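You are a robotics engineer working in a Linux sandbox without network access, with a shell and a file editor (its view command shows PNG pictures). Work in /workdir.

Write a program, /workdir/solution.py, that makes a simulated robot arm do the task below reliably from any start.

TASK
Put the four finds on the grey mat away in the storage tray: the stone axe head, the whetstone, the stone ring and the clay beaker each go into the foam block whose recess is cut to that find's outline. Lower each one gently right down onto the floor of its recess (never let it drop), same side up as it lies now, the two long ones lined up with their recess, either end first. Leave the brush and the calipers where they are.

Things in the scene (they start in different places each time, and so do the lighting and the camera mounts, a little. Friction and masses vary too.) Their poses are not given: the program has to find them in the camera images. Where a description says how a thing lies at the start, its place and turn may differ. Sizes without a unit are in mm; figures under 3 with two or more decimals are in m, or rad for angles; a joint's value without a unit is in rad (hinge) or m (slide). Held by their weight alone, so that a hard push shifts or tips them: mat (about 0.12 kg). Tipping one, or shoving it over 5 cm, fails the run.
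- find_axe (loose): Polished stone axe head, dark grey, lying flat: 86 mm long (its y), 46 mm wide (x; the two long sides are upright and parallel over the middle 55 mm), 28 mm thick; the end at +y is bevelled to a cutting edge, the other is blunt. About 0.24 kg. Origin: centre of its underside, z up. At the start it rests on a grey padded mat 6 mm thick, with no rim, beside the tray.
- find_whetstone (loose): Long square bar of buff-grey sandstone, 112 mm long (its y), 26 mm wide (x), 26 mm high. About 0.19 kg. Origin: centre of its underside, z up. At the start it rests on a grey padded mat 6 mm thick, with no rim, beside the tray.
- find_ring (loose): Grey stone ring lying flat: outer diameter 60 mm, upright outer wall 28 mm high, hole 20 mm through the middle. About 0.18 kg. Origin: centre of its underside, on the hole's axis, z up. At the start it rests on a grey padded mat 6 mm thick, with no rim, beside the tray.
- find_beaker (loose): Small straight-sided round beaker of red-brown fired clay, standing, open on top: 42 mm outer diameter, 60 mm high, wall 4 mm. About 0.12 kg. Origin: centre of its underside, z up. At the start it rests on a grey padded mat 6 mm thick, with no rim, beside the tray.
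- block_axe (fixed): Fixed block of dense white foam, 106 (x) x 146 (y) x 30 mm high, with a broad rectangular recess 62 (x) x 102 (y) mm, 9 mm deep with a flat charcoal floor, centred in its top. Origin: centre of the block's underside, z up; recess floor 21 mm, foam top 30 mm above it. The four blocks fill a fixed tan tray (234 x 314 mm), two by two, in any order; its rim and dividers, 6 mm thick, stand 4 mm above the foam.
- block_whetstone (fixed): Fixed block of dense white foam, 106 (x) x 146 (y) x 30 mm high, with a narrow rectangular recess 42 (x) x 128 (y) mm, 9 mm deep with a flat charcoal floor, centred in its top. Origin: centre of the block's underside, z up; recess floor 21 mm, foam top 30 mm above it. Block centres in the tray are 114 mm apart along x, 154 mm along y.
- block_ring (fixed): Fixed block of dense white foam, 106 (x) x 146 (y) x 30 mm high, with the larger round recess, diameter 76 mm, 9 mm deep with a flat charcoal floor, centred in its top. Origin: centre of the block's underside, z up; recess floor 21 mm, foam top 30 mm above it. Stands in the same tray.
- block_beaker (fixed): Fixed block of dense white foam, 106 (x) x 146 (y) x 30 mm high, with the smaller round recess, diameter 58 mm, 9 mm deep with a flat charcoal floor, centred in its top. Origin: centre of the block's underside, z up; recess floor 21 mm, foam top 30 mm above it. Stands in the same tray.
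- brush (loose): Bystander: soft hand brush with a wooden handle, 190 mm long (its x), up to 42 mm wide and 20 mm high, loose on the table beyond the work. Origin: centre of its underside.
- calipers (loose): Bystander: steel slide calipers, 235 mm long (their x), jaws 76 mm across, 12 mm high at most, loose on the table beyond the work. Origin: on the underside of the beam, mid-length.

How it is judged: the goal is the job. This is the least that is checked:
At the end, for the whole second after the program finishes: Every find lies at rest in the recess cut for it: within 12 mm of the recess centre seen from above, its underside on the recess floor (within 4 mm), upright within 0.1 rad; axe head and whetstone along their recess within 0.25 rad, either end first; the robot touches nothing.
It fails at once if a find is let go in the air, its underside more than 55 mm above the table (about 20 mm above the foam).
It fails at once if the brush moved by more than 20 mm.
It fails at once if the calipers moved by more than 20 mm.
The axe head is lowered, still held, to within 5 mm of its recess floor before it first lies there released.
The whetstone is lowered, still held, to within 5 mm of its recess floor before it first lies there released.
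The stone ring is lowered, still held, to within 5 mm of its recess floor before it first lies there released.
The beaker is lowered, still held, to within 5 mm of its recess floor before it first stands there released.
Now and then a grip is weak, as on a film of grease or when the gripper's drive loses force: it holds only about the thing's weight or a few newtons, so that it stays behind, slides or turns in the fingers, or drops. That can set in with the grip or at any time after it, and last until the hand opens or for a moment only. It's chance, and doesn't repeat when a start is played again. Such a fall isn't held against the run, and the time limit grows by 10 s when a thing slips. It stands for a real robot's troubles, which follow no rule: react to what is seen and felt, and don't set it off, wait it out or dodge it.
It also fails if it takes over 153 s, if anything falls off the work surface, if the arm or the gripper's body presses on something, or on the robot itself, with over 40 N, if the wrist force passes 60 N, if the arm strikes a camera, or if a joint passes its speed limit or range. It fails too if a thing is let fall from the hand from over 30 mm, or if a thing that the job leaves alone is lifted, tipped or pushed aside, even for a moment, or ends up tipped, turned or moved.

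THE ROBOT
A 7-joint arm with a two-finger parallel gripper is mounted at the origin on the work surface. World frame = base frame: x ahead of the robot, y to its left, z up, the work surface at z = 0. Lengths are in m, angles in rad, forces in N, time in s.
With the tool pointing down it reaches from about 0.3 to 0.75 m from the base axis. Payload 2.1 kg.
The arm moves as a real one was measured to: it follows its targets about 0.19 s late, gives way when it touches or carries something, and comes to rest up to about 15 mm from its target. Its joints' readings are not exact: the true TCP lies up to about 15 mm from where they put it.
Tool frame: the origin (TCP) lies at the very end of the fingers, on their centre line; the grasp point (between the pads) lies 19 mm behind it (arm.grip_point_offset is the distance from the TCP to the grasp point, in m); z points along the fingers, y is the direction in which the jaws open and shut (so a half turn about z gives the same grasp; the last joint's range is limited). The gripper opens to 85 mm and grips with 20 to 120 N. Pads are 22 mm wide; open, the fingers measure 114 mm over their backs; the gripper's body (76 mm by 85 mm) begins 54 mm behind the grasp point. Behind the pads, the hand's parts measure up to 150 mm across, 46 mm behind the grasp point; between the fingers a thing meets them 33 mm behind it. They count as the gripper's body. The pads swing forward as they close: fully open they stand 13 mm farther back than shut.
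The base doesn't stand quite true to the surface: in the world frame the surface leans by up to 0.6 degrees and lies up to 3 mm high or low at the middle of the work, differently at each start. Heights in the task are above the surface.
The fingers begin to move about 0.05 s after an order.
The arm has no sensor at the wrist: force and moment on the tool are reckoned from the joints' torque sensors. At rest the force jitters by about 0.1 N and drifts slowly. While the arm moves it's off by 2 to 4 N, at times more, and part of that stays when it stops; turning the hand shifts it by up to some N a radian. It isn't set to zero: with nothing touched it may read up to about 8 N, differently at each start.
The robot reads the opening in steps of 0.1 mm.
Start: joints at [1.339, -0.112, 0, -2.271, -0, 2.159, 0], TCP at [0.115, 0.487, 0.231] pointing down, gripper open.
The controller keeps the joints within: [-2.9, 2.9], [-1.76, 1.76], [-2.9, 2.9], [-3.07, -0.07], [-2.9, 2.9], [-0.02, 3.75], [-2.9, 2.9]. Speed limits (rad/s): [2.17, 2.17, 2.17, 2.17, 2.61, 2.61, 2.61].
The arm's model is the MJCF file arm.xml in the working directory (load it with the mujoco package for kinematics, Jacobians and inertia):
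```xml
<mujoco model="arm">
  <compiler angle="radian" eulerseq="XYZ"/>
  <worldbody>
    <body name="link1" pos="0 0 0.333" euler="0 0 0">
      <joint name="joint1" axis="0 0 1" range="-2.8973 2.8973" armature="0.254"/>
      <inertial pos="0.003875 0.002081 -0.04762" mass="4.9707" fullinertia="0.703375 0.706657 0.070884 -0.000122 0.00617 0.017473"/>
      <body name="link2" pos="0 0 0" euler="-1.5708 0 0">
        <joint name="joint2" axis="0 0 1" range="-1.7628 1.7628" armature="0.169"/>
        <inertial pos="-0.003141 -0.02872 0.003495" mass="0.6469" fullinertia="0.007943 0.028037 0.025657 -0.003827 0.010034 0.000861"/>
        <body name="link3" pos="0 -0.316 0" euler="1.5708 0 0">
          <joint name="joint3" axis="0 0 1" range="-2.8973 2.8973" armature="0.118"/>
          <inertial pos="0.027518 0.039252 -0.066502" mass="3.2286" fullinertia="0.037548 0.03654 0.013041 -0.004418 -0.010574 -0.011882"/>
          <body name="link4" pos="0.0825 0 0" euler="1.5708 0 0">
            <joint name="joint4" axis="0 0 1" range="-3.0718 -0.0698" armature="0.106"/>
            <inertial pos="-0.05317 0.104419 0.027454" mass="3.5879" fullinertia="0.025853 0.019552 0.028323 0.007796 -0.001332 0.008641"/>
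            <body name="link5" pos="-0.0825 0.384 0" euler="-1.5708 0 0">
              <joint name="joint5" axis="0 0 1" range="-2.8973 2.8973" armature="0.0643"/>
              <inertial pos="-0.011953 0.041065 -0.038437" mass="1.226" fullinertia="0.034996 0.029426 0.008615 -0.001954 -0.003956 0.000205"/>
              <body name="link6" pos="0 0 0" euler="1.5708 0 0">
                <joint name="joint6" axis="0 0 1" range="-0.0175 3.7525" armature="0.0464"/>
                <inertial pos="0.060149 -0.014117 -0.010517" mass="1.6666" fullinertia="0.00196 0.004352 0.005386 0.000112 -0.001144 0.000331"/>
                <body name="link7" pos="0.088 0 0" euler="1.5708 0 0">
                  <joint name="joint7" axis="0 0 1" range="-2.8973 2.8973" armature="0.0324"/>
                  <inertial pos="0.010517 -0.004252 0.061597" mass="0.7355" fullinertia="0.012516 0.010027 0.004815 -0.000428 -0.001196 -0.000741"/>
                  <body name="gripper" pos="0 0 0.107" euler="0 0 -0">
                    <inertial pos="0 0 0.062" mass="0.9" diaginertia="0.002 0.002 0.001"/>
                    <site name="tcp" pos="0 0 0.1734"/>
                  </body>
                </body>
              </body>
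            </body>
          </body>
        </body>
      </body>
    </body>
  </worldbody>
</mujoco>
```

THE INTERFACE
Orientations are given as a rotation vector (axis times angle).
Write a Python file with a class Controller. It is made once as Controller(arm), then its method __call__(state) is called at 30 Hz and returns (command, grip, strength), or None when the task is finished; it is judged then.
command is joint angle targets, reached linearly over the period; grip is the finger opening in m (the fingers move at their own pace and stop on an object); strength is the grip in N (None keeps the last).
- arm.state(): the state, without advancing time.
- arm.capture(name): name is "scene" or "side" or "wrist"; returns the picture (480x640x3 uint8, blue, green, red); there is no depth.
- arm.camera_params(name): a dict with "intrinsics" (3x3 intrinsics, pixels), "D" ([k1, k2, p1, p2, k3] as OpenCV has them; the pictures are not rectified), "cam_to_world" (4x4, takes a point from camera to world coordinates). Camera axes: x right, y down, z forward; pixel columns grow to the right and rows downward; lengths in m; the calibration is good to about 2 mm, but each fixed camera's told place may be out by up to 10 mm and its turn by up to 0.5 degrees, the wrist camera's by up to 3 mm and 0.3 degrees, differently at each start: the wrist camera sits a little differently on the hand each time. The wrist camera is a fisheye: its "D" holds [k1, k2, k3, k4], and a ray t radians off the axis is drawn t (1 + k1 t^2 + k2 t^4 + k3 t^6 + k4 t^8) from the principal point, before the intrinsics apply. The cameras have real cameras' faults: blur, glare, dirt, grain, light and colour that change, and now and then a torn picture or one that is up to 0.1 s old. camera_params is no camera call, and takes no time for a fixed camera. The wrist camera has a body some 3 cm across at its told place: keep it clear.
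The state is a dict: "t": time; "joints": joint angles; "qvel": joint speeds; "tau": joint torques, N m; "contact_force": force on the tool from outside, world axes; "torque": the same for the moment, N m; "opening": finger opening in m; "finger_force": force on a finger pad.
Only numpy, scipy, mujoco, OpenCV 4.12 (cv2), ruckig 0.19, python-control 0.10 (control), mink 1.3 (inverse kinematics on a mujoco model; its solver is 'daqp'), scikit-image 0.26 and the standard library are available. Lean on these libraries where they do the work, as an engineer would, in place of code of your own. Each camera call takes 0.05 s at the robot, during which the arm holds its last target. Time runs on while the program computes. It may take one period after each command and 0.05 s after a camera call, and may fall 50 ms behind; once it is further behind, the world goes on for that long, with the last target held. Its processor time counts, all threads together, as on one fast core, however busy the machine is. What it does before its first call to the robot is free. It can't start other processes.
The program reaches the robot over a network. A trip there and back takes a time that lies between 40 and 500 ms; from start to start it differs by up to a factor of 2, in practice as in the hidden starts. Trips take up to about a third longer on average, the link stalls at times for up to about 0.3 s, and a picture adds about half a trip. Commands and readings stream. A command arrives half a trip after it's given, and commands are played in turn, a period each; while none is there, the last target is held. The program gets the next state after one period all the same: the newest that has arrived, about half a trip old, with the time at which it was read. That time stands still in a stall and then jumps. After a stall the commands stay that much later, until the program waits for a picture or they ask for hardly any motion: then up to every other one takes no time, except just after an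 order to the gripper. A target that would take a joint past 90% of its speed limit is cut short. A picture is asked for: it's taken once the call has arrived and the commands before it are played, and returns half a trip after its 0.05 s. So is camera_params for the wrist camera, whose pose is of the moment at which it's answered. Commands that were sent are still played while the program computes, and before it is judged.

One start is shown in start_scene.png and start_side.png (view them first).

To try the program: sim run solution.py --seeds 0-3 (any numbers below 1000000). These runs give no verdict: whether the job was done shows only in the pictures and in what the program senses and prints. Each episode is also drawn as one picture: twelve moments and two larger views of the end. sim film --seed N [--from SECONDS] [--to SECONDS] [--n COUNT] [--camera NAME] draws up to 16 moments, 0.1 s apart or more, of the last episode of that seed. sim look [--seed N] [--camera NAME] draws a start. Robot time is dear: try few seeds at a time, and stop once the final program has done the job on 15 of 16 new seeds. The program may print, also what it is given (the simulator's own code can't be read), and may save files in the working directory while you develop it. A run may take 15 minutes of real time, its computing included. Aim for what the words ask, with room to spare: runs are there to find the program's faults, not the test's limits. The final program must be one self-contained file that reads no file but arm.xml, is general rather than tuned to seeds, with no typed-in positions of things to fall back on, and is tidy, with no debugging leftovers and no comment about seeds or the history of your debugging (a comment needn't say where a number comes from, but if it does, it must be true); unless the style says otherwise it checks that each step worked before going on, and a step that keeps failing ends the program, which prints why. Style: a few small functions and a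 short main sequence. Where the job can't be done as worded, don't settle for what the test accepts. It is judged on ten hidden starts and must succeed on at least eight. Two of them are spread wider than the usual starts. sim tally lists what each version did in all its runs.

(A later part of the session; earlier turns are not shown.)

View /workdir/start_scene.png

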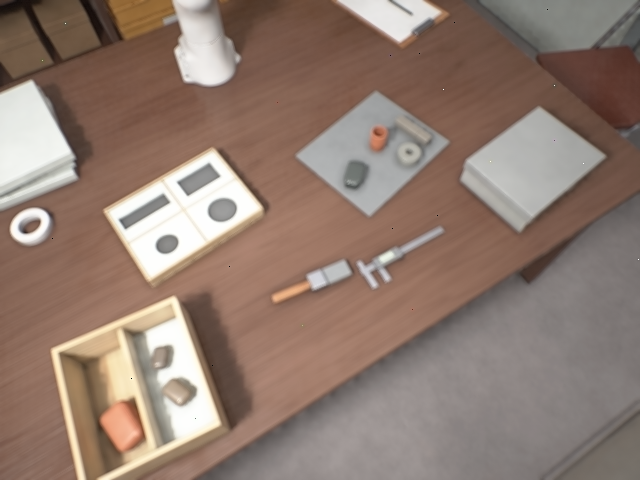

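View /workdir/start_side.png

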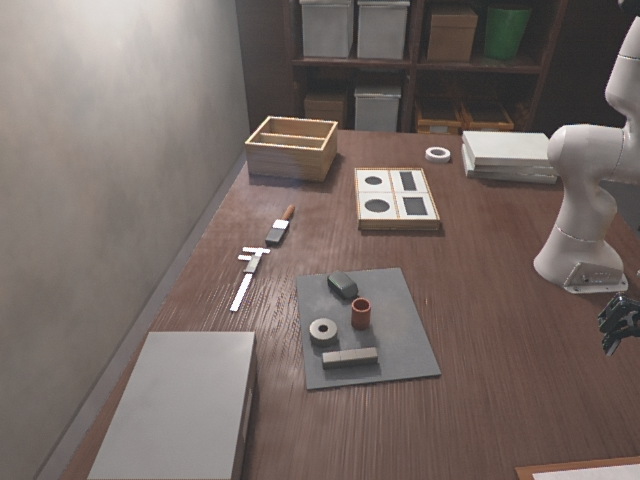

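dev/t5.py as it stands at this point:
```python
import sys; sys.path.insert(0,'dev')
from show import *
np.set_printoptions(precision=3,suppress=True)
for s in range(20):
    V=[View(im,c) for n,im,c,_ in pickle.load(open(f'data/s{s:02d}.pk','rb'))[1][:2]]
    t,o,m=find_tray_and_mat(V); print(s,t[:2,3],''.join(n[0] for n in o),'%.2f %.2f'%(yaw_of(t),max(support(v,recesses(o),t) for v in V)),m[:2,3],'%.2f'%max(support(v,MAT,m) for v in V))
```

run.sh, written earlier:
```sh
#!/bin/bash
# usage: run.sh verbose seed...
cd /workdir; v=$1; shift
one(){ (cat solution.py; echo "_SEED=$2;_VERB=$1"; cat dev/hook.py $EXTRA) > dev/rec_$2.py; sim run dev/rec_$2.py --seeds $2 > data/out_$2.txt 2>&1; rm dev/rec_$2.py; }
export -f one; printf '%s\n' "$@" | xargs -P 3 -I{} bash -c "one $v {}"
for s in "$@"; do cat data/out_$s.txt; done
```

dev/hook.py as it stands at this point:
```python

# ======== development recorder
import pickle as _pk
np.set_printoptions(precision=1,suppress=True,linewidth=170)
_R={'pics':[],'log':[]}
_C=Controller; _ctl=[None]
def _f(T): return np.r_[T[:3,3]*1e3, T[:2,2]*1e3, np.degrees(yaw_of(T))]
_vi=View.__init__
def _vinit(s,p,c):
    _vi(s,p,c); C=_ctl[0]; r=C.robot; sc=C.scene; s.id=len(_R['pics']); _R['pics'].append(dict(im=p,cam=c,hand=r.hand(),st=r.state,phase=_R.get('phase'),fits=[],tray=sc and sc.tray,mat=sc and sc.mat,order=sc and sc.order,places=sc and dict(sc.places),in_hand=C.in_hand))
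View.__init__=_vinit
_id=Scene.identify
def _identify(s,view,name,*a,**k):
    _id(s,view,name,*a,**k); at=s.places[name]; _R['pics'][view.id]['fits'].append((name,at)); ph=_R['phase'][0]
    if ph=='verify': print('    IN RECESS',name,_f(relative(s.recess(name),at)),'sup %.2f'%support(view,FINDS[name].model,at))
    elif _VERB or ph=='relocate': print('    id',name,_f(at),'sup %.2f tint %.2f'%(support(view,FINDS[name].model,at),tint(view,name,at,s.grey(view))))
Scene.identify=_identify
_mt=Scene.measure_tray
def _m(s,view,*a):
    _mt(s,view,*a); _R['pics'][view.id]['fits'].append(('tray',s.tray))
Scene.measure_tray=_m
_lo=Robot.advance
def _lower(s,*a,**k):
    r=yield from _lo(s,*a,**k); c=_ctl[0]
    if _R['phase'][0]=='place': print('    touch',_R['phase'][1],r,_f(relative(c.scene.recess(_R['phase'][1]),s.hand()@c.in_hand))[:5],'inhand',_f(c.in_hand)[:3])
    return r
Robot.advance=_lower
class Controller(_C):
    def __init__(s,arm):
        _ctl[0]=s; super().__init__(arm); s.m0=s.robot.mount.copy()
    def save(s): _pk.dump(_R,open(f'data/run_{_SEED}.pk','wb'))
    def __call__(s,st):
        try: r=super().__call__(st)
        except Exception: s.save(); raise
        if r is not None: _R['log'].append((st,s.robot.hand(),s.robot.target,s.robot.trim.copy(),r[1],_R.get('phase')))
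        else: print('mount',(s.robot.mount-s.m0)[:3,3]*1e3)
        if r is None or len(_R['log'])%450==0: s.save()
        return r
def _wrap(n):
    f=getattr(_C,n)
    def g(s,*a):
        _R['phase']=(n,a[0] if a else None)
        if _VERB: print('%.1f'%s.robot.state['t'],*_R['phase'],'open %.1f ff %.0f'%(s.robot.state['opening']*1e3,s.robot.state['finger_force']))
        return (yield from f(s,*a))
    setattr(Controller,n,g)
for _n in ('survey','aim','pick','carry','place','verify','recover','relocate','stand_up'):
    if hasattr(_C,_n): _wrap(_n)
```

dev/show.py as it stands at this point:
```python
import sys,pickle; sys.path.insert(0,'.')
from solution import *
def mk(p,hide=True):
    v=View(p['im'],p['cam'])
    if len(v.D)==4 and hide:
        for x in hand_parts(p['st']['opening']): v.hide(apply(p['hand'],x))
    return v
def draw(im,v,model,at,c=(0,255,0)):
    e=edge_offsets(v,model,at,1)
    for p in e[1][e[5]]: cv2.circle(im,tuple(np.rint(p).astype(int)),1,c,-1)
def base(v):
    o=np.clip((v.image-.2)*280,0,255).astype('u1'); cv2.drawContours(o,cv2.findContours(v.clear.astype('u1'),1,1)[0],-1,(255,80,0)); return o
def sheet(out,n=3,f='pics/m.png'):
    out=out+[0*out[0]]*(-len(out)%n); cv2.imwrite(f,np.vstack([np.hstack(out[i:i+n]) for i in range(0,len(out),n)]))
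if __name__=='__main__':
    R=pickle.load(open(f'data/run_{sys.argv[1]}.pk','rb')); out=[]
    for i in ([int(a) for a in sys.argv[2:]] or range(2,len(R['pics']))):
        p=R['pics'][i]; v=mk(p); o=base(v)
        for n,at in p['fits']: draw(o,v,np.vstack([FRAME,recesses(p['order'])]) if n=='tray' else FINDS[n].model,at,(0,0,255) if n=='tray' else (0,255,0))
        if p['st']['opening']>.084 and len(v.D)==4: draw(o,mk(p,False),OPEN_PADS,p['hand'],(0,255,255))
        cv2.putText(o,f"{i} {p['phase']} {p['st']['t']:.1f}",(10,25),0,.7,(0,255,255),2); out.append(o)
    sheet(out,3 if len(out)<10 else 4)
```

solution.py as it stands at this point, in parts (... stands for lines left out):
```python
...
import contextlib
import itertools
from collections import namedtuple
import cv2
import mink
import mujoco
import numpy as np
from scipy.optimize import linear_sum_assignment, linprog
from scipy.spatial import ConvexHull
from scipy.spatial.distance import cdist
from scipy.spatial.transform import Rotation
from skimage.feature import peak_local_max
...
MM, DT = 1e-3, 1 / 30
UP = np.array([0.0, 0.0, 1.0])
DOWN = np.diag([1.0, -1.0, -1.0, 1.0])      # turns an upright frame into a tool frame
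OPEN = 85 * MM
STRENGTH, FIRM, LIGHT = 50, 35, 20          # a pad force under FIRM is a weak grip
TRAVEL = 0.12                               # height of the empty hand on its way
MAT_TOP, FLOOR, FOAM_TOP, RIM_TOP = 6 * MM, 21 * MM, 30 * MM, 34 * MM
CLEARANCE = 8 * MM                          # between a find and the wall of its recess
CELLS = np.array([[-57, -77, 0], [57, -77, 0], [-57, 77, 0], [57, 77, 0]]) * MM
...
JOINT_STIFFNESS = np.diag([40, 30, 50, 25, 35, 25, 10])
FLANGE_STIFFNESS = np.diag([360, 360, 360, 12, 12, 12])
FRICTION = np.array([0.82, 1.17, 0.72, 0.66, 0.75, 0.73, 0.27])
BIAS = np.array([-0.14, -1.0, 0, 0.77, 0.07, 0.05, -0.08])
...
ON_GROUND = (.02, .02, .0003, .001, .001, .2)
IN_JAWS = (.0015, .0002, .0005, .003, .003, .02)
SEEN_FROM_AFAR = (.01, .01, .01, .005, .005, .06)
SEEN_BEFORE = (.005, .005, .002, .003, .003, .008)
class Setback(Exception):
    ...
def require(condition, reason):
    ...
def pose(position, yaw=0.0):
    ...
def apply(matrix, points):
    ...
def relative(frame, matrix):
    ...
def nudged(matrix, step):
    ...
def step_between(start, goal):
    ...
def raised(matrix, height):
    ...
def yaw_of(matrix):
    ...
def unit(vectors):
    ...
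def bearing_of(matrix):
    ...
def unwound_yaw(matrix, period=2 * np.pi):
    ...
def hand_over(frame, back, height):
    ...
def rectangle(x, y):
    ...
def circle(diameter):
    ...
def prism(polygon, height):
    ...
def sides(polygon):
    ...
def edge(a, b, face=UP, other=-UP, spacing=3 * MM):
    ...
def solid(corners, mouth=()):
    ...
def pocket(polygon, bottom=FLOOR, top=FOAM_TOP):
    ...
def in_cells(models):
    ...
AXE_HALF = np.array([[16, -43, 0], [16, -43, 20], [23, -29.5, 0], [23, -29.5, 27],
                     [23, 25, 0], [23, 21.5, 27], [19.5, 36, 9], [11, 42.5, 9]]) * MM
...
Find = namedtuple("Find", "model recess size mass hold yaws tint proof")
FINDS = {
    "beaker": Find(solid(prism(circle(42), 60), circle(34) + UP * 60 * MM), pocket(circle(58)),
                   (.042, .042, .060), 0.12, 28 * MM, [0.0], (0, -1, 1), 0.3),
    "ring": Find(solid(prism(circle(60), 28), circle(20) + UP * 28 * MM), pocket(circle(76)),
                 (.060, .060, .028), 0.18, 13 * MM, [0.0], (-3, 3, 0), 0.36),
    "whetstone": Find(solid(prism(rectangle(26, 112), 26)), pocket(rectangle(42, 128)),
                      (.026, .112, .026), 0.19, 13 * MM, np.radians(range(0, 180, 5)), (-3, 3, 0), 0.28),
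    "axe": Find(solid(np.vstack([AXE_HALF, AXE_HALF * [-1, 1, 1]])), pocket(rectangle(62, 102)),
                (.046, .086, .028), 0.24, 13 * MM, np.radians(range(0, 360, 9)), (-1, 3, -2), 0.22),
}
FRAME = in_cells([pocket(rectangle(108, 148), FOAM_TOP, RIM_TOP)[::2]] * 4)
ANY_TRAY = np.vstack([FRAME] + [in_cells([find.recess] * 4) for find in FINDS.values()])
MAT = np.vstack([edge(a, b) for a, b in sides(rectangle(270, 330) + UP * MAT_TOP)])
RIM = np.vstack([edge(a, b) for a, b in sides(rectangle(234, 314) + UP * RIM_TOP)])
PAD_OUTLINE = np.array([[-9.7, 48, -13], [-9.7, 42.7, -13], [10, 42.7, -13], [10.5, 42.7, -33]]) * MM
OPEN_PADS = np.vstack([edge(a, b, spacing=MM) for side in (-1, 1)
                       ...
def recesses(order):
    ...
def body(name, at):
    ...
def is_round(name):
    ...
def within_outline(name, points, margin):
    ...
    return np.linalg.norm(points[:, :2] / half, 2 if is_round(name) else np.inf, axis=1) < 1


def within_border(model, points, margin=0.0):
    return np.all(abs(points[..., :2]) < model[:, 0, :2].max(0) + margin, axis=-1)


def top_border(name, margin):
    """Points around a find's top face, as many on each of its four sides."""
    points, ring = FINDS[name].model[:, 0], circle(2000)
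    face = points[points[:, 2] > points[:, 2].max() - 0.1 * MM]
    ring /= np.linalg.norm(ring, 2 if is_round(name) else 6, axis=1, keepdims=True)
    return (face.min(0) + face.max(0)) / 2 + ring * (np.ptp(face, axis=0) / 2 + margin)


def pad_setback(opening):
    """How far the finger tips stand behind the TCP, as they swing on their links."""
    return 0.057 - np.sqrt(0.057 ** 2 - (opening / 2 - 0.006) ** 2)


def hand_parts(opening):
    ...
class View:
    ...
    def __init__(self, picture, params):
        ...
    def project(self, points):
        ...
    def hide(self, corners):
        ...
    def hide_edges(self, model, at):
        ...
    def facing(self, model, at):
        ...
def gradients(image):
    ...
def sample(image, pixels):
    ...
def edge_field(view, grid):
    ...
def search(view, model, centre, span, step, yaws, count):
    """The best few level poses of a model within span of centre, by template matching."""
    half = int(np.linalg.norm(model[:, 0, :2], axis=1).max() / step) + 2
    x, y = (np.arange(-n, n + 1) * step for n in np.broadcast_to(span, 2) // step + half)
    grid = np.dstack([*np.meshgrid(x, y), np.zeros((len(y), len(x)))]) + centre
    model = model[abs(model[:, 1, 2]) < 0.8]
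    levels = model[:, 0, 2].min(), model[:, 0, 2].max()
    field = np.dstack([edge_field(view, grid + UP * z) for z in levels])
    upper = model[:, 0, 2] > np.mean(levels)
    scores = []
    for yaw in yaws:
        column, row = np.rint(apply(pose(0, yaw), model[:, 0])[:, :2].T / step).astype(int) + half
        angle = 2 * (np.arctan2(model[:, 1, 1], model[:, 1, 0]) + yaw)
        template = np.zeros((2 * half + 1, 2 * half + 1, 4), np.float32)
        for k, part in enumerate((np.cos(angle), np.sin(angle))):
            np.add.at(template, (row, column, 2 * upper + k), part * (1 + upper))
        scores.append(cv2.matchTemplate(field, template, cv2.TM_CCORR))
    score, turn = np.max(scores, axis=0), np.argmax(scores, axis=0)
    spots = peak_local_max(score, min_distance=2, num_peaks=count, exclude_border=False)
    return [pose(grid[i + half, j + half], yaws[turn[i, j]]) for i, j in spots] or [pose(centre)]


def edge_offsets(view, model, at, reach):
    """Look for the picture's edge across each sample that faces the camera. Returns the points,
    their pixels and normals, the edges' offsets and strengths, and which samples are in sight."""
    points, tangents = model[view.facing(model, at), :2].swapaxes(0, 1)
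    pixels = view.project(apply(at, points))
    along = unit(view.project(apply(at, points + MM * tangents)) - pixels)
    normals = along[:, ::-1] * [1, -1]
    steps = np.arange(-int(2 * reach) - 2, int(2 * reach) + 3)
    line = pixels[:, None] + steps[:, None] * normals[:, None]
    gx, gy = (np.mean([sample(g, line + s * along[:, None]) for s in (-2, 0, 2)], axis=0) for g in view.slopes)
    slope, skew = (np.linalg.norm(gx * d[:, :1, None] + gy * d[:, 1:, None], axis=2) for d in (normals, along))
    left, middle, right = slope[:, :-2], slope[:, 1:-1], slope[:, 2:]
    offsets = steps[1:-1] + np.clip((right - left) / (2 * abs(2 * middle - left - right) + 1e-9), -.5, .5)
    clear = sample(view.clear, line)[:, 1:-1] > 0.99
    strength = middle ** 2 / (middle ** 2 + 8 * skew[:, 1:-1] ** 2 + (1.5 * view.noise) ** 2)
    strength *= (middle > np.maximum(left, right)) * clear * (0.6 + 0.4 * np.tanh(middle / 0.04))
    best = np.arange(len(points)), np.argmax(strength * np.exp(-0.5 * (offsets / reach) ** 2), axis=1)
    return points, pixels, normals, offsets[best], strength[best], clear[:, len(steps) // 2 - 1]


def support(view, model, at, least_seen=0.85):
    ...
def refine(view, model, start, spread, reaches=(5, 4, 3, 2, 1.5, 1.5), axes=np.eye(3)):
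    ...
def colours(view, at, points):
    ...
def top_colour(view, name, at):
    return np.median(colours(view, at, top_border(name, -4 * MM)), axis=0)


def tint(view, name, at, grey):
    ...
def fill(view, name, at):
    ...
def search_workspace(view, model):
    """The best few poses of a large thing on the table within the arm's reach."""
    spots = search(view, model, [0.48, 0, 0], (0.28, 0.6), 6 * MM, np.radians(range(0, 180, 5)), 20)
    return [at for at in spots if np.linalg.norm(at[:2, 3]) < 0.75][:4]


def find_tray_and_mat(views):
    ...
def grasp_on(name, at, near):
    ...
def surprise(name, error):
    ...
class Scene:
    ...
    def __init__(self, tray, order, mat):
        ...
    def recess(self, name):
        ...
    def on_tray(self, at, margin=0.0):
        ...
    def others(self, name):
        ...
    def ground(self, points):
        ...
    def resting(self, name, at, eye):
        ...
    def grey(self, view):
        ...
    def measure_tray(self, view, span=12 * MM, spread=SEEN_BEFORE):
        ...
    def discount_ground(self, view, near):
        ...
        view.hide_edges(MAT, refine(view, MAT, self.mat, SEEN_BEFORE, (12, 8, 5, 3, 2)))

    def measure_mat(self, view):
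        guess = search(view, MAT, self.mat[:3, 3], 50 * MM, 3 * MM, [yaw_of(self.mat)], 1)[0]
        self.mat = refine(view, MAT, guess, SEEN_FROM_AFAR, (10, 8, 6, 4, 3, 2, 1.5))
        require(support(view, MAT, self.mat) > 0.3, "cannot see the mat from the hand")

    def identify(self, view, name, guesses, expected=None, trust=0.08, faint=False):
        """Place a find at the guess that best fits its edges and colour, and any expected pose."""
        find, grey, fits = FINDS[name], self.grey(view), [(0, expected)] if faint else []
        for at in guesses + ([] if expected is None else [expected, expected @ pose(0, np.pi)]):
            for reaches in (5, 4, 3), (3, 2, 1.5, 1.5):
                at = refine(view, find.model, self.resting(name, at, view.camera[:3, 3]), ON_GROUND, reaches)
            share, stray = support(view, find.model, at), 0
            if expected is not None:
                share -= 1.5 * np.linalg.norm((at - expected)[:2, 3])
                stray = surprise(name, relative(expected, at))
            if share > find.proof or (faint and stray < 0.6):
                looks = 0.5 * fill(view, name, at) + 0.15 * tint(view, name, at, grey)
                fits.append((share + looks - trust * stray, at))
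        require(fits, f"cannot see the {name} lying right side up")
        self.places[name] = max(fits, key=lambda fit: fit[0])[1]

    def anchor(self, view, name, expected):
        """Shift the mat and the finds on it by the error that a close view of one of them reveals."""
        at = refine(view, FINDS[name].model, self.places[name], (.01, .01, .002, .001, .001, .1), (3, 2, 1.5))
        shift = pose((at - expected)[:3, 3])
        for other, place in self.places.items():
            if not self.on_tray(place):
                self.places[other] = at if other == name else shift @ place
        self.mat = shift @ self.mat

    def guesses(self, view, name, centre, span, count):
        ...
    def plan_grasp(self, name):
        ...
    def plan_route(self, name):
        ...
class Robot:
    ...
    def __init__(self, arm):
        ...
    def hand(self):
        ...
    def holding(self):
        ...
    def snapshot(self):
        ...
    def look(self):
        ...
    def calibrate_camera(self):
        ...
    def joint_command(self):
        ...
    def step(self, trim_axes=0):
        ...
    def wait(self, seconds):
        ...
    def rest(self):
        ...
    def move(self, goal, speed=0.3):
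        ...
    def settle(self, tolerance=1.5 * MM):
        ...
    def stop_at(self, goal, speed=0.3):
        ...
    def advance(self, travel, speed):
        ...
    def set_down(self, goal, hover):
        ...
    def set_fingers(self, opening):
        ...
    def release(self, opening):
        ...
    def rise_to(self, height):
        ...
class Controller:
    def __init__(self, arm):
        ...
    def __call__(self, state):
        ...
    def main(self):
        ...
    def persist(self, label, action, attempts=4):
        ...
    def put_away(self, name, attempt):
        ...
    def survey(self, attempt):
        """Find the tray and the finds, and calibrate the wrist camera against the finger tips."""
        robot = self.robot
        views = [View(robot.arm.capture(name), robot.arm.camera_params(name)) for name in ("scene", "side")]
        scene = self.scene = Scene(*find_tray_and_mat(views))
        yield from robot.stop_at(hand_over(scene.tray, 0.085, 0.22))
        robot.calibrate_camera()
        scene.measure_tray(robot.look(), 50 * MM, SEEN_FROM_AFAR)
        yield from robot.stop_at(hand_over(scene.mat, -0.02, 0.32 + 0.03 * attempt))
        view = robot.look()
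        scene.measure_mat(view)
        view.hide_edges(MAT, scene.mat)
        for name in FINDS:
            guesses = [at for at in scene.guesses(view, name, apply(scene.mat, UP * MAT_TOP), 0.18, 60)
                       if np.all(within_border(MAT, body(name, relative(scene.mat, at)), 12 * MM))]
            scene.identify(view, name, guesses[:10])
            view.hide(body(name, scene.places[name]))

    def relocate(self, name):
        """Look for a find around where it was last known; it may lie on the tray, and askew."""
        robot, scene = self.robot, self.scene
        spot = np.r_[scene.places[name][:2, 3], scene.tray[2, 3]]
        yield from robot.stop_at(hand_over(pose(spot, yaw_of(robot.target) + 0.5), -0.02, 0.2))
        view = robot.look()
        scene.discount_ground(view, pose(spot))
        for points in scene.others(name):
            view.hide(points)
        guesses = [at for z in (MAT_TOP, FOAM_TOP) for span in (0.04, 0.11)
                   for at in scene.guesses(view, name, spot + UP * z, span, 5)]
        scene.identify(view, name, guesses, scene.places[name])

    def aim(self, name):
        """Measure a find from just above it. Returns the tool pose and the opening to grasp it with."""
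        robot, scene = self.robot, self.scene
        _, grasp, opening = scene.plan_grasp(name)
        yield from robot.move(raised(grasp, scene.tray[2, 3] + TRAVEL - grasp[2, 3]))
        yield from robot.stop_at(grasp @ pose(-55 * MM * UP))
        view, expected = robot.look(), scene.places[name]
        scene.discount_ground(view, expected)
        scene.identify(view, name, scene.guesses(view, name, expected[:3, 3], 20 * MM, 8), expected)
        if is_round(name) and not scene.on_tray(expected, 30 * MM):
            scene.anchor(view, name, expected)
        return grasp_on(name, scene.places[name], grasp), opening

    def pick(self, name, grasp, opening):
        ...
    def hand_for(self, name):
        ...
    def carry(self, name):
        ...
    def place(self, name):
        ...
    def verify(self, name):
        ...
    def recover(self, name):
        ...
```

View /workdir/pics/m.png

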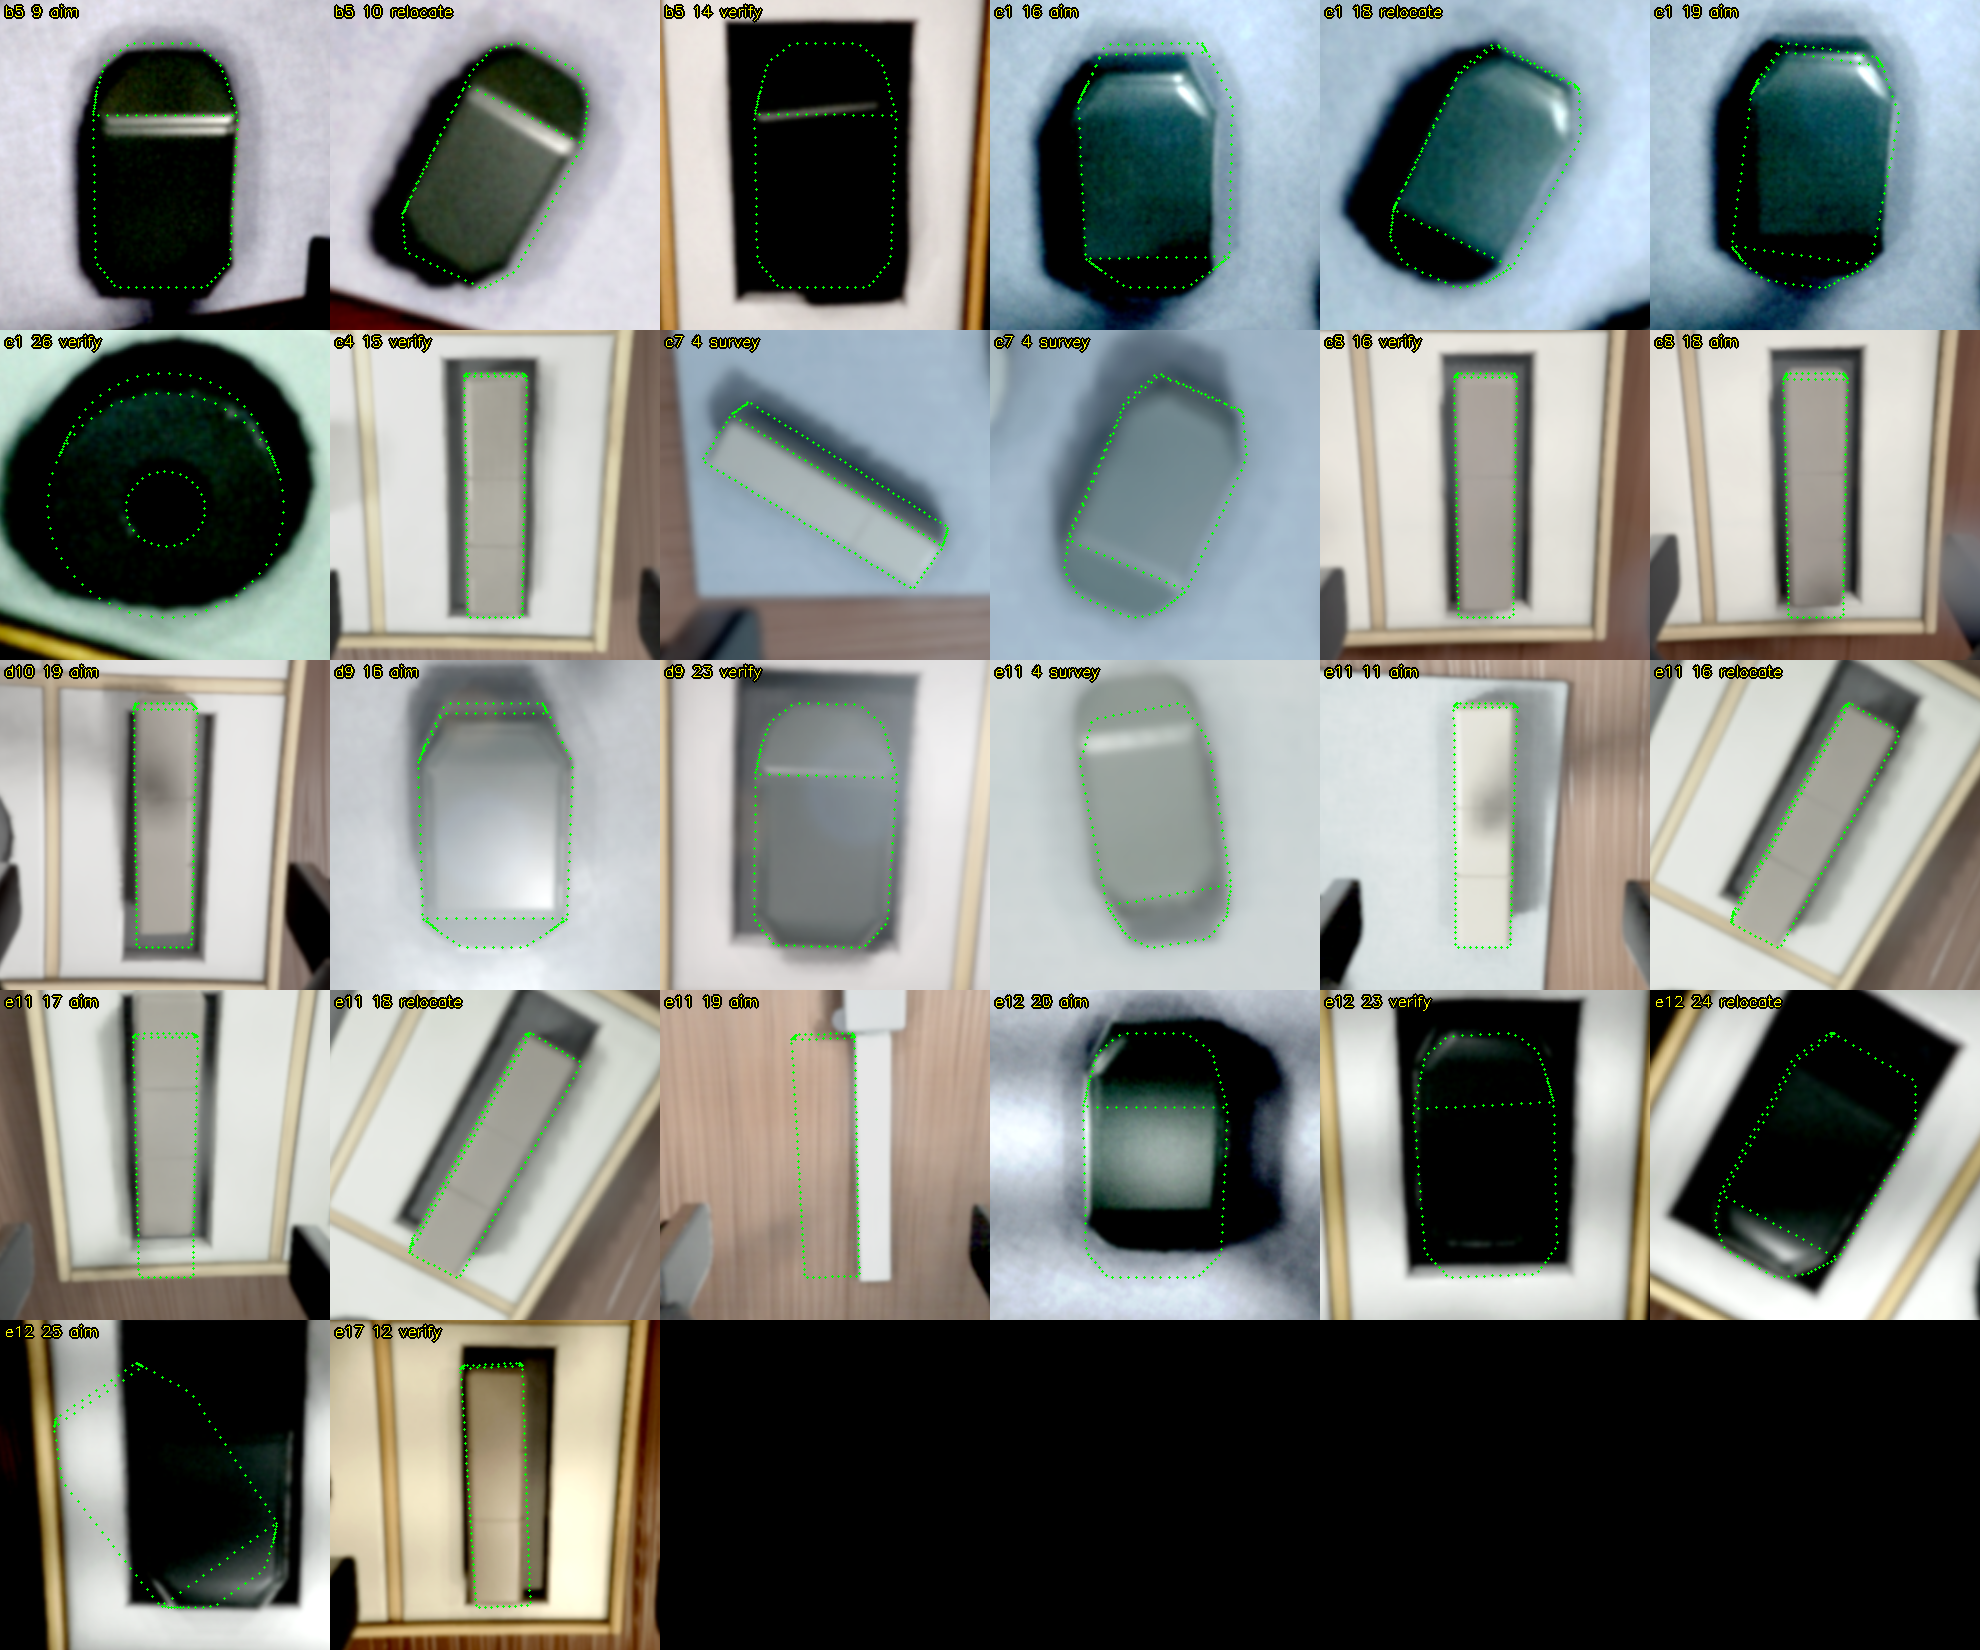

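```bash
cd /workdir; python - <<'E'
s=open('solution.py').read()
def rep(a,b):
    global s
    assert a in s,a; s=s.replace(a,b)
def cut(a,b,new):
    global s
    i=s.index(a); j=s.index(b,i) if b else len(s); s=s[:i]+new+s[j:]
cut("    score, turn = np.max(scores","\n\ndef edge_offsets",'''    spots = peak_local_max(np.array(scores), min_distance=2, threshold_rel=0.2, num_peaks=count, exclude_border=False)
    return [pose(grid[i + half, j + half], yaws[k]) for k, i, j in spots] or [pose(centre)]
''')
rep("if share > find.proof or","if share > find.proof + 0.1 * (stray - 0.5) or")
rep("share, stray = support(view, find.model, at), 0\n","share, stray = support(view, find.model, at), 0.5\n")
rep("0.18, 60)","0.18, 200)"); rep("guesses[:10]","guesses[:14]"); rep("20 * MM, 8), expected","20 * MM, 10), expected"); rep("spot + UP * z, span, 5)","spot + UP * z, span, 6)")
rep("np.radians(range(0, 180, 5)), 20)","np.radians(range(0, 180, 5)), 40)")
open('solution.py','w').write(s)
s=open('dev/ev2.py').read(); rep(".18,60",".18,200");rep("[:10]","[:14]");rep(".02,8)",".02,10)");rep("sp,5","sp,6")
rep("            if tag!=","            if (tag,i,n)==('e11',4,'axe'): print([(np.round(r[:3],2).tolist(),(r[3][:2,3]*1e3).round().tolist(),round(float(yaw_of(r[3])),1)) for r in rec])\n            if tag!=")
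open('dev/ev2.py','w').write(s)
E
time OMP_NUM_THREADS=1 python dev/ev2.py data/old/[b-e]*.pk | grep -v "beaker UNSEEN"; OMP_NUM_THREADS=1 python dev/t5.py
```

```text
[([0.44, 0.57, 0.54], [420.0, -310.0], -1.5), ([0.5, 0.26, 0.54], [405.0, -313.0], 1.6), ([0.41, 0.4, 0.56], [408.0, -314.0], -1.6), ([0.4, 0.55, 0.59], [410.0, -311.0], 1.6), ([0.23, 0.4, 0.45], [432.0, -311.0], -1.5), ([0.38, 0.39, 0.6], [416.0, -311.0], 1.6), ([0.25, 0.49, 0.36], [431.0, -310.0], 1.6)]
b5 10 relocate axe moved 1.0 margin 0.03 sup 0.41 fill 0.29 tint 1.00
b5 14 verify axe moved 3.2 margin 0.00 sup 0.00 fill 0.00 tint 0.00
c1 16 aim axe moved 6.5 margin 0.00 sup 0.29 fill 0.26 tint 1.00
c1 18 relocate axe moved 0.0 margin 0.05 sup 0.38 fill 0.23 tint 1.00
c1 19 aim axe moved 1.0 margin 0.04 sup 0.35 fill 0.12 tint 1.00
c1 26 verify ring moved 1.6 margin 0.49 sup 0.21 fill 0.30 tint 0.88
c4 15 verify whetstone moved 13.8 margin 0.20 sup 0.66 fill 0.85 tint 0.84
c7 4 survey whetstone moved 99.0 margin 0.86 sup 0.51 fill 0.40 tint 0.98
c7 4 survey axe moved 99.0 margin 0.12 sup 0.43 fill 0.41 tint 0.81
c8 16 verify whetstone moved 12.6 margin 0.28 sup 0.60 fill 0.73 tint 0.26
c8 18 aim whetstone moved 5.9 margin 0.27 sup 0.57 fill 0.68 tint 0.43
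d10 19 aim whetstone moved 0.3 margin 0.01 sup 0.59 fill 0.48 tint 0.24
d12 11 relocate ring UNSEEN
d12 12 relocate ring UNSEEN
d12 13 relocate ring UNSEEN
d9 16 aim axe moved 0.1 margin 0.02 sup 0.39 fill 0.33 tint 0.44
d9 23 verify axe moved 0.3 margin -0.01 sup 0.40 fill 0.48 tint 0.81
e11 4 survey axe moved 15.3 margin 0.80 sup 0.44 fill 0.57 tint 0.54
e11 11 aim whetstone moved 10.8 margin 0.88 sup 0.42 fill 0.68 tint 0.80
e11 16 relocate whetstone moved 33.3 margin 0.85 sup 0.43 fill 0.67 tint 0.59
e11 17 aim whetstone moved 5.8 margin 0.68 sup 0.36 fill 0.48 tint 0.52
e11 18 relocate whetstone moved 184.5 margin 0.43 sup 0.39 fill 0.68 tint 0.25
e11 19 aim whetstone moved 0.0 margin 0.63 sup 0.33 fill 0.30 tint 0.99
e12 18 relocate axe UNSEEN
e12 20 aim axe moved 4.0 margin 0.14 sup 0.35 fill 0.23 tint 1.00
e12 23 verify axe moved 23.4 margin 0.34 sup 0.24 fill 0.32 tint -0.40
e12 24 relocate axe UNSEEN
e12 25 aim axe UNSEEN
e14 14 relocate axe moved 3.8 margin -0.03 sup 0.34 fill 0.27 tint 0.89
0 [0.525 0.165] brwa 3.00 0.87 [ 0.501 -0.26 ] 0.86
1 [ 0.486 -0.308] wbar 0.14 0.87 [0.512 0.146] 0.85
2 [0.509 0.189] wabr 3.02 0.89 [ 0.517 -0.233] 0.91
3 [ 0.506 -0.192] awbr 0.02 0.78 [0.564 0.197] 0.93
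4 [0.517 0.275] arwb 3.02 0.81 [ 0.635 -0.089] 0.86
5 [ 0.538 -0.163] rwba -0.06 0.81 [0.469 0.231] 0.91
6 [0.547 0.231] rwba 3.11 0.85 [ 0.528 -0.176] 0.81
7 [ 0.51  -0.253] rbaw 3.06 0.86 [0.516 0.138] 0.91
8 [0.462 0.125] arwb 0.08 0.76 [ 0.542 -0.284] 0.88
9 [ 0.549 -0.151] abrw 0.08 0.85 [0.455 0.26 ] 0.84
10 [0.532 0.229] rwab 3.04 0.85 [ 0.483 -0.175] 0.90
11 [0.481 0.094] warb 3.00 0.83 [ 0.437 -0.296] 0.86
12 [ 0.5   -0.248] arwb -0.10 0.81 [0.508 0.236] 0.88
13 [ 0.49  -0.162] bwra 3.07 0.82 [0.534 0.205] 0.88
14 [ 0.495 -0.296] awrb 0.12 0.78 [0.501 0.181] 0.90
15 [0.519 0.323] wabr 3.01 0.81 [ 0.602 -0.076] 0.91
16 [ 0.423 -0.277] abwr 3.10 0.83 [0.558 0.196] 0.89
17 [0.504 0.202] bwra 3.11 0.79 [ 0.454 -0.309] 0.89
18 [ 0.546 -0.224] rabw 3.02 0.85 [0.533 0.185] 0.93
19 [ 0.449 -0.183] bawr -0.12 0.84 [0.547 0.193] 0.86

real	0m35.168s
user	2m8.560s
sys	0m2.631s
```

```bash
cd /workdir; python - <<'E'
s=open('solution.py').read()
def rep(a,b):
    global s
    assert a in s,a; s=s.replace(a,b)
def cut(a,b,new):
    global s
    i=s.index(a); j=s.index(b,i) if b else len(s); s=s[:i]+new+s[j:]
cut('def top_border','def pad_setback','''def border(name, margin):
    """Points at a find's top, as many on each side: inside its top face or, for margin > 0, around it all."""
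    points, ring = FINDS[name].model[:, 0], circle(2000)
    top = points[:, 2].max()
    if margin < 0:
        points = points[points[:, 2] > top - 0.1 * MM]
    ring /= np.linalg.norm(ring, 2 if is_round(name) else 6, axis=1, keepdims=True)
    return np.r_[(points.min(0) + points.max(0))[:2] / 2, top] + ring * (np.ptp(points, axis=0) / 2 + margin)


''')
rep('top_border(','border(')
open('solution.py','w').write(s)
E
OMP_NUM_THREADS=1 python dev/ev2.py data/old/[b-e]*.pk | grep -E "axe|\["
cat > dev/off.py <<'E'
_pl=Controller.place
_OFF={'whetstone':(11,0),'axe':(-11,0),'ring':(0,-8)}
def _place(s,name):
    x,z=_OFF.pop(name,(0,0)); s.in_hand=pose([x*MM,0,z*MM])@s.in_hand; print('  in-hand belief falsified by',x,z)
    return (yield from _pl(s,name))
Controller.place=_place
E
(EXTRA=dev/off.py dev/run.sh 0 16 >/dev/null & EXTRA=dev/drop.py dev/run.sh 0 13 >/dev/null & dev/run.sh 0 12 > /dev/null; wait); cat data/out_{16,13,12}.txt
```

```text
[([0.44, 0.55, 0.54], [420.0, -310.0], -1.5), ([0.5, 0.54, 0.54], [405.0, -313.0], 1.6), ([0.41, 0.68, 0.56], [408.0, -314.0], -1.6), ([0.4, 0.61, 0.59], [410.0, -311.0], 1.6), ([0.23, 0.5, 0.45], [432.0, -311.0], -1.5), ([0.38, 0.4, 0.6], [416.0, -311.0], 1.6), ([0.25, 0.56, 0.36], [431.0, -310.0], 1.6)]
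b5 14 verify axe moved 3.2 margin 0.00 sup 0.00 fill 0.00 tint 0.00
c1 16 aim axe moved 0.0 margin 0.01 sup 0.33 fill 0.23 tint 1.00
c1 18 relocate axe moved 0.7 margin 0.03 sup 0.37 fill 0.25 tint 1.00
c7 4 survey axe moved 99.0 margin 0.16 sup 0.43 fill 0.55 tint 0.81
d9 16 aim axe moved 0.1 margin 0.03 sup 0.39 fill 0.34 tint 0.44
d9 23 verify axe moved 0.3 margin 0.00 sup 0.40 fill 0.52 tint 0.81
e12 18 relocate axe UNSEEN
e12 20 aim axe moved 4.0 margin 0.15 sup 0.35 fill 0.25 tint 1.00
e12 23 verify axe moved 23.4 margin 0.46 sup 0.24 fill 0.54 tint -0.40
e12 24 relocate axe UNSEEN
e12 25 aim axe UNSEEN
e14 14 relocate axe moved 3.8 margin -0.00 sup 0.34 fill 0.37 tint 0.89
seed 16: stopped at 51.54 s: the program stopped with an error, or used up its computing time (51.54 s, 3.74 s of it while the program computed)
  peaks (forces smoothed over 0.04 s; joint_speed as a share of its limit): {'wrist_N': 7.13, 'joint_speed': 0.72}
  printed:
    Traceback (most recent call last):
      File "/workdir/dev/rec_16.py", line 912, in __call__
        if r is None or len(_R['log'])%450==0: s.save()
                                               ~~~~~~^^
      File "/workdir/dev/rec_16.py", line 906, in save
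        def save(s): _pk.dump(_R,open(f'data/run_{_SEED}.pk','wb'))
                     ~~~~~~~~^^^^^^^^^^^^^^^^^^^^^^^^^^^^^^^^^^^^^^
    OSError: [Errno 27] File too large
      in-hand belief falsified by 0 0
        touch beaker True [-0.4 -0.1 -2.  -0.3  7. ] inhand [-0.4  0.1 26.8]
        IN RECESS beaker [   0.1    0.2   -0.    -1.    -0.4 -165.8] sup 0.59
      in-hand belief falsified by 11 0
        touch whetstone True [-0.2 -0.   8.6 -1.4  7.9] inhand [11.8 -0.  14.2]
        touch whetstone True [-0.1 -9.3 -0.4  0.4  8.4] inhand [11.8 -0.  14.2]
seed 16 drawn, picture: /workdir/pics/film_50_16.png
1 run
seed 13: stopped at 36.34 s: the program stopped with an error, or used up its computing time (36.34 s, 4.45 s of it while the program computed)
  peaks (forces smoothed over 0.04 s; joint_speed as a share of its limit): {'wrist_N': 3.61, 'joint_speed': 0.58}
  printed:
    Traceback (most recent call last):
      File "/workdir/dev/rec_13.py", line 928, in __call__
        r=super().__call__(st); ph,name=_R['phase']
      File "/workdir/dev/rec_13.py", line 912, in __call__
        if r is None or len(_R['log'])%450==0: s.save()
                                               ~~~~~~^^
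      File "/workdir/dev/rec_13.py", line 906, in save
        def save(s): _pk.dump(_R,open(f'data/run_{_SEED}.pk','wb'))
                     ~~~~~~~~^^^^^^^^^^^^^^^^^^^^^^^^^^^^^^^^^^^^^^
    OSError: [Errno 27] File too large
      DROP beaker 20.4
    22.6 s, beaker: it slipped out of the fingers
    26.2 s, beaker: cannot see the beaker lying right side up
    29.3 s, beaker: cannot see the beaker lying right side up
        id beaker [562.2 -88.   41.9   0.2   1.4  -2.5] sup 0.33 tint 0.98
seed 13 drawn, picture: /workdir/pics/film_49_13.png
1 run
seed 12: stopped at 53.67 s: the program stopped with an error, or used up its computing time (53.67 s, 4.22 s of it while the program computed)
  peaks (forces smoothed over 0.04 s; joint_speed as a share of its limit): {'wrist_N': 5.7, 'joint_speed': 0.61}
  printed:
    Traceback (most recent call last):
      File "/workdir/dev/rec_12.py", line 912, in __call__
        if r is None or len(_R['log'])%450==0: s.save()
                                               ~~~~~~^^
      File "/workdir/dev/rec_12.py", line 906, in save
        def save(s): _pk.dump(_R,open(f'data/run_{_SEED}.pk','wb'))
                     ~~~~~~~~^^^^^^^^^^^^^^^^^^^^^^^^^^^^^^^^^^^^^^
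    OSError: [Errno 27] File too large
        touch beaker True [ 0.   0.1  1.7  2.5 -7. ] inhand [-0.3  0.  27. ]
        IN RECESS beaker [ 0.6 -0.1 -0.   0.1  0.2  4.6] sup 0.61
        touch ring True [ 0.9 -0.2  2.6  3.  -6.6] inhand [-0.8  0.2  9.4]
        IN RECESS ring [ 1.5 -1.1  0.1 -0.5 -0.3 11.8] sup 0.65
seed 12 drawn, picture: /workdir/pics/film_51_12.png
1 run
```

```bash
cd /workdir; sed -i "s/dict(im=p,cam=c/dict(im=cv2.imencode('.png',np.uint16(np.rint(p*60.)))[1],cam=c/" dev/hook.py; sed -i "s/v=View(p\['im'\],p\['cam'\])/v=View(p['im'] if p['im'].ndim==3 else cv2.imdecode(p['im'],-1)\/60,p['cam'])/" dev/show.py; sim film --seed 13 --from 20.2 --to 22.6 --n 12 --camera wrist
```

View /workdir/pics/part_2_13.png

```text
picture: /workdir/pics/part_2_13.png
```

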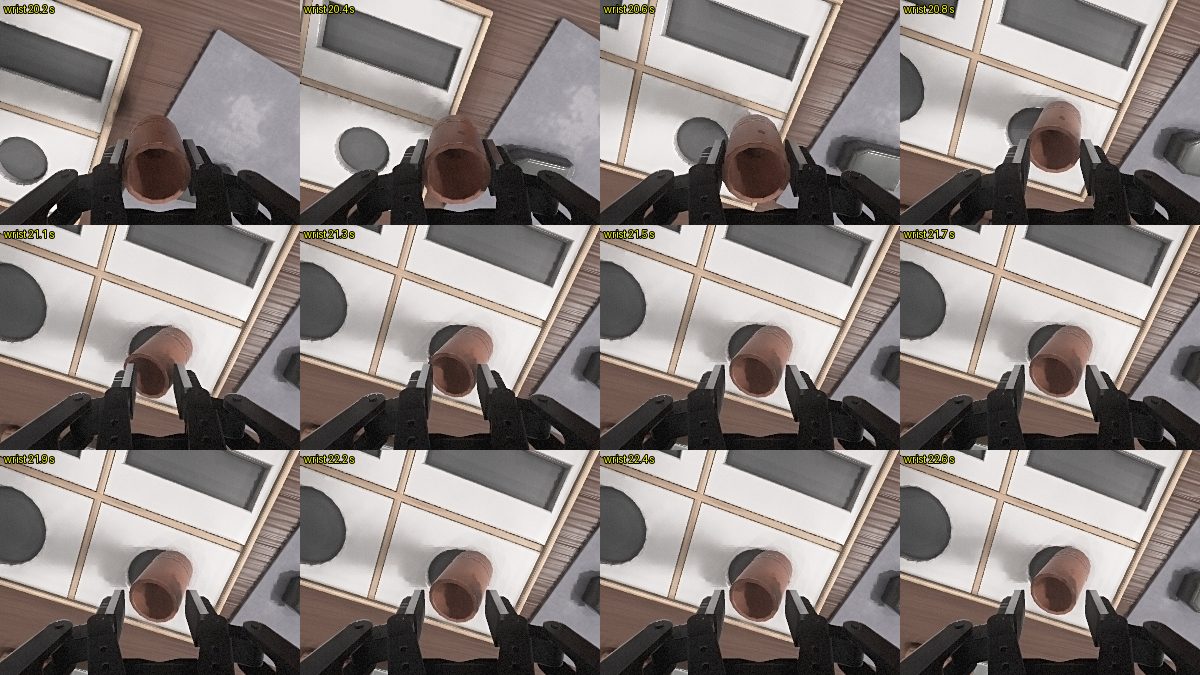

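```bash
cd /workdir; python - <<'E'
s=open('solution.py').read()
def rep(a,b):
    global s
    assert a in s,a; s=s.replace(a,b)
def cut(a,b,new):
    global s
    i=s.index(a); j=s.index(b,i) if b else len(s); s=s[:i]+new+s[j:]
cut('    def identify','    def anchor','''    def fits(self, view, name, guesses):
        """Refine guesses of a find's pose. Yields each pose with the share of its edges confirmed."""
        model = FINDS[name].model
        for at in guesses:
            for reaches in (5, 4, 3), (3, 2, 1.5, 1.5):
                at = refine(view, model, self.resting(name, at, view.camera[:3, 3]), ON_GROUND, reaches)
            yield at, support(view, model, at)
            if is_round(name) and self.on_tray(at):
                at = refine(view, model, at, ON_AN_EDGE, (14, 12, 10, 8, 5, 3, 2, 1.5))
                yield at, support(view, model, at) - 0.15

    def identify(self, view, name, guesses, expected=None, trust=0.08, faint=False):
        """Place a find at the guess that best fits its edges and colour, and any expected pose.
        A faint find stays at the expected pose unless it is seen elsewhere."""
        grey, scored = self.grey(view), [(0, expected)] if faint else []
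        if expected is not None:
            guesses = guesses + [expected, expected @ pose(0, np.pi)]
        for at, share in self.fits(view, name, guesses):
            stray = 0.5
            if expected is not None:
                share -= 1.5 * np.linalg.norm((at - expected)[:2, 3])
                stray = surprise(name, relative(expected, at))
            if share > FINDS[name].proof + 0.1 * (stray - 0.5) or (faint and stray < 0.6):
                looks = 0.5 * fill(view, name, at) + 0.15 * tint(view, name, at, grey)
                scored.append((share + looks - trust * stray, at))
        require(scored, f"cannot see the {name} lying right side up")
        self.places[name] = max(scored, key=lambda fit: fit[0])[1]

''')
rep("IN_JAWS =","ON_AN_EDGE = (.02, .02, .002, .3, .3, .01)\nIN_JAWS =")
open('solution.py','w').write(s)
E
OMP_NUM_THREADS=1 python dev/ev2.py data/old/[b-e]*.pk | grep -E "ring|beaker"
(EXTRA=dev/off.py dev/run.sh 0 16 >/dev/null & EXTRA=dev/drop.py dev/run.sh 0 13 >/dev/null & dev/run.sh 0 12 > /dev/null; wait); cat data/out_{16,13,12}.txt
```

```text
b5 18 verify ring moved 7.8 margin 0.20 sup 0.80 fill 0.63 tint 0.98
c1 11 verify beaker moved 0.1 margin -0.16 sup 0.41 fill 0.41 tint 0.82
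c1 26 verify ring moved 1.6 margin 0.49 sup 0.21 fill 0.30 tint 0.88
c2 20 verify ring moved 0.1 margin -0.02 sup 0.59 fill 0.58 tint 0.34
d10 7 relocate beaker UNSEEN
d10 8 aim beaker UNSEEN
d10 9 relocate beaker UNSEEN
d10 10 aim beaker UNSEEN
d10 11 relocate beaker UNSEEN
d10 12 aim beaker UNSEEN
d10 15 verify beaker UNSEEN
d12 11 relocate ring UNSEEN
d12 12 relocate ring UNSEEN
d12 13 relocate ring UNSEEN
seed 16: ran (132.61 s, 5.38 s of it while the program computed)
  peaks (forces smoothed over 0.04 s; joint_speed as a share of its limit): {'wrist_N': 10.89, 'joint_speed': 0.72}
  printed:
      in-hand belief falsified by 0 0
        touch beaker True [-0.5  0.1 -2.1  0.4  7.1] inhand [-0.3  0.1 26.8]
        IN RECESS beaker [-0.1  0.4 -0.   2.3  0.8 50.5] sup 0.60
      in-hand belief falsified by 11 0
        touch whetstone True [-0.2  0.5  8.8 -2.1  8.8] inhand [11.1  0.  14.2]
        touch whetstone True [ 0.1 -9.2 -0.4  1.4  8.6] inhand [11.1  0.  14.2]
        IN RECESS whetstone [  -2.4    4.2   -0.     0.    -0.  -179.8] sup 0.63
      in-hand belief falsified by -11 0
        touch axe True [-1.6  0.4  9.6  1.5  9.6] inhand [-12.5   0.   12. ]
        touch axe True [-1.6 10.2  9.6  0.9  9.7] inhand [-12.5   0.   12. ]
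        touch axe True [-1.2 -8.7  0.7  2.   9.6] inhand [-12.5   0.   12. ]
        IN RECESS axe [ -1.7  -3.4  -0.    0.    0.  179.6] sup 0.35
    92.7 s, ring: the grip is too weak to lift it
    102.4 s, ring: the grip gave way
      in-hand belief falsified by 0 -8
        touch ring True [-2.1  0.9 11.  -2.1  7.8] inhand [-0.4  0.1  1.6]
        touch ring True [-7.6 -3.5 17.8 -6.2 13. ] inhand [-0.4  0.1  1.6]
        touch ring True [ 7.8  4.5 19.6 -4.6 11.1] inhand [-0.4  0.1  1.6]
        touch ring True [-1.5  1.1 11.  -1.8  8.5] inhand [-0.4  0.1  1.6]
        IN RECESS ring [  -1.7    2.1    0.1   -0.    -0.1 -177. ] sup 0.66
    All four finds are in their recesses.
    mount [-2.2 -2.1  2.4]
seed 16 drawn, picture: /workdir/pics/film_52_16.png
1 run
seed 13: ran (122.69 s, 6.82 s of it while the program computed)
  peaks (forces smoothed over 0.04 s; joint_speed as a share of its limit): {'wrist_N': 6.29, 'joint_speed': 0.58}
  printed:
      DROP beaker 19.9
    21.8 s, beaker: it slipped out of the fingers
    25.7 s, beaker: cannot see the beaker lying right side up
        id beaker [576.2 -99.   33.6 -24.9 -73.9  -0.9] sup 0.59 tint 1.00
        touch beaker True [-0.8  0.1  0.   1.3  2.2] inhand [ 1.3 -0.1 26.8]
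        IN RECESS beaker [   4.     0.5   -0.     0.6    0.3 -178.9] sup 0.69
        touch whetstone True [-0.6  0.4 -0.2 -1.4  3.3] inhand [-0.5  0.1 13.3]
        IN RECESS whetstone [  -1.4    1.3    0.     0.    -0.  -179.9] sup 0.61
        touch axe True [-1.9  0.4 -0.4  2.   0.8] inhand [ 1.5 -0.  11.6]
        IN RECESS axe [  -1.9    1.3    0.    -0.     0.  -179.8] sup 0.43
      DROP ring 100.1
    102.0 s, ring: it slipped out of the fingers
        id ring [ 565.7 -262.1   30.5    0.3   -0.3   -0.1] sup 0.77 tint 0.61
        touch ring True [-0.8  0.5  0.2  1.4 -0.9] inhand [ 0.2 -0.1  7.9]
        IN RECESS ring [  -0.8    1.1    0.1    0.1    0.1 -174.7] sup 0.60
    All four finds are in their recesses.
    mount [-0.4 -0.2  2.4]
seed 13 drawn, picture: /workdir/pics/film_53_13.png
1 run
seed 12: ran (97.71 s, 6.06 s of it while the program computed)
  peaks (forces smoothed over 0.04 s; joint_speed as a share of its limit): {'wrist_N': 7.76, 'joint_speed': 0.61}
  printed:
        touch beaker True [-0.   0.   2.6  2.8 -6.9] inhand [-0.8  0.  26.9]
        IN RECESS beaker [ 1.  -0.3  0.   0.3  0.3 -4.5] sup 0.60
        touch ring True [ 0.9 -0.2  2.6  2.8 -6.5] inhand [-0.7  0.2  9.8]
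        IN RECESS ring [   1.5   -1.    -0.     0.2    0.1 -173.3] sup 0.63
        touch whetstone True [ 1.3  0.2 -1.7 -3.5  1.1] inhand [-0.8  0.1 14.5]
        IN RECESS whetstone [  1.8  -1.6  -0.1  -0.   -0.  178.6] sup 0.58
        touch axe True [ 1.  -0.5  0.5 -3.5  3.6] inhand [ 0.1  0.  12.3]
        IN RECESS axe [-0.3  6.6  0.  -0.  -0.1  2.9] sup 0.19
    All four finds are in their recesses.
    mount [-0.1 -1.7  1.3]
seed 12 drawn, picture: /workdir/pics/film_54_12.png
1 run
```

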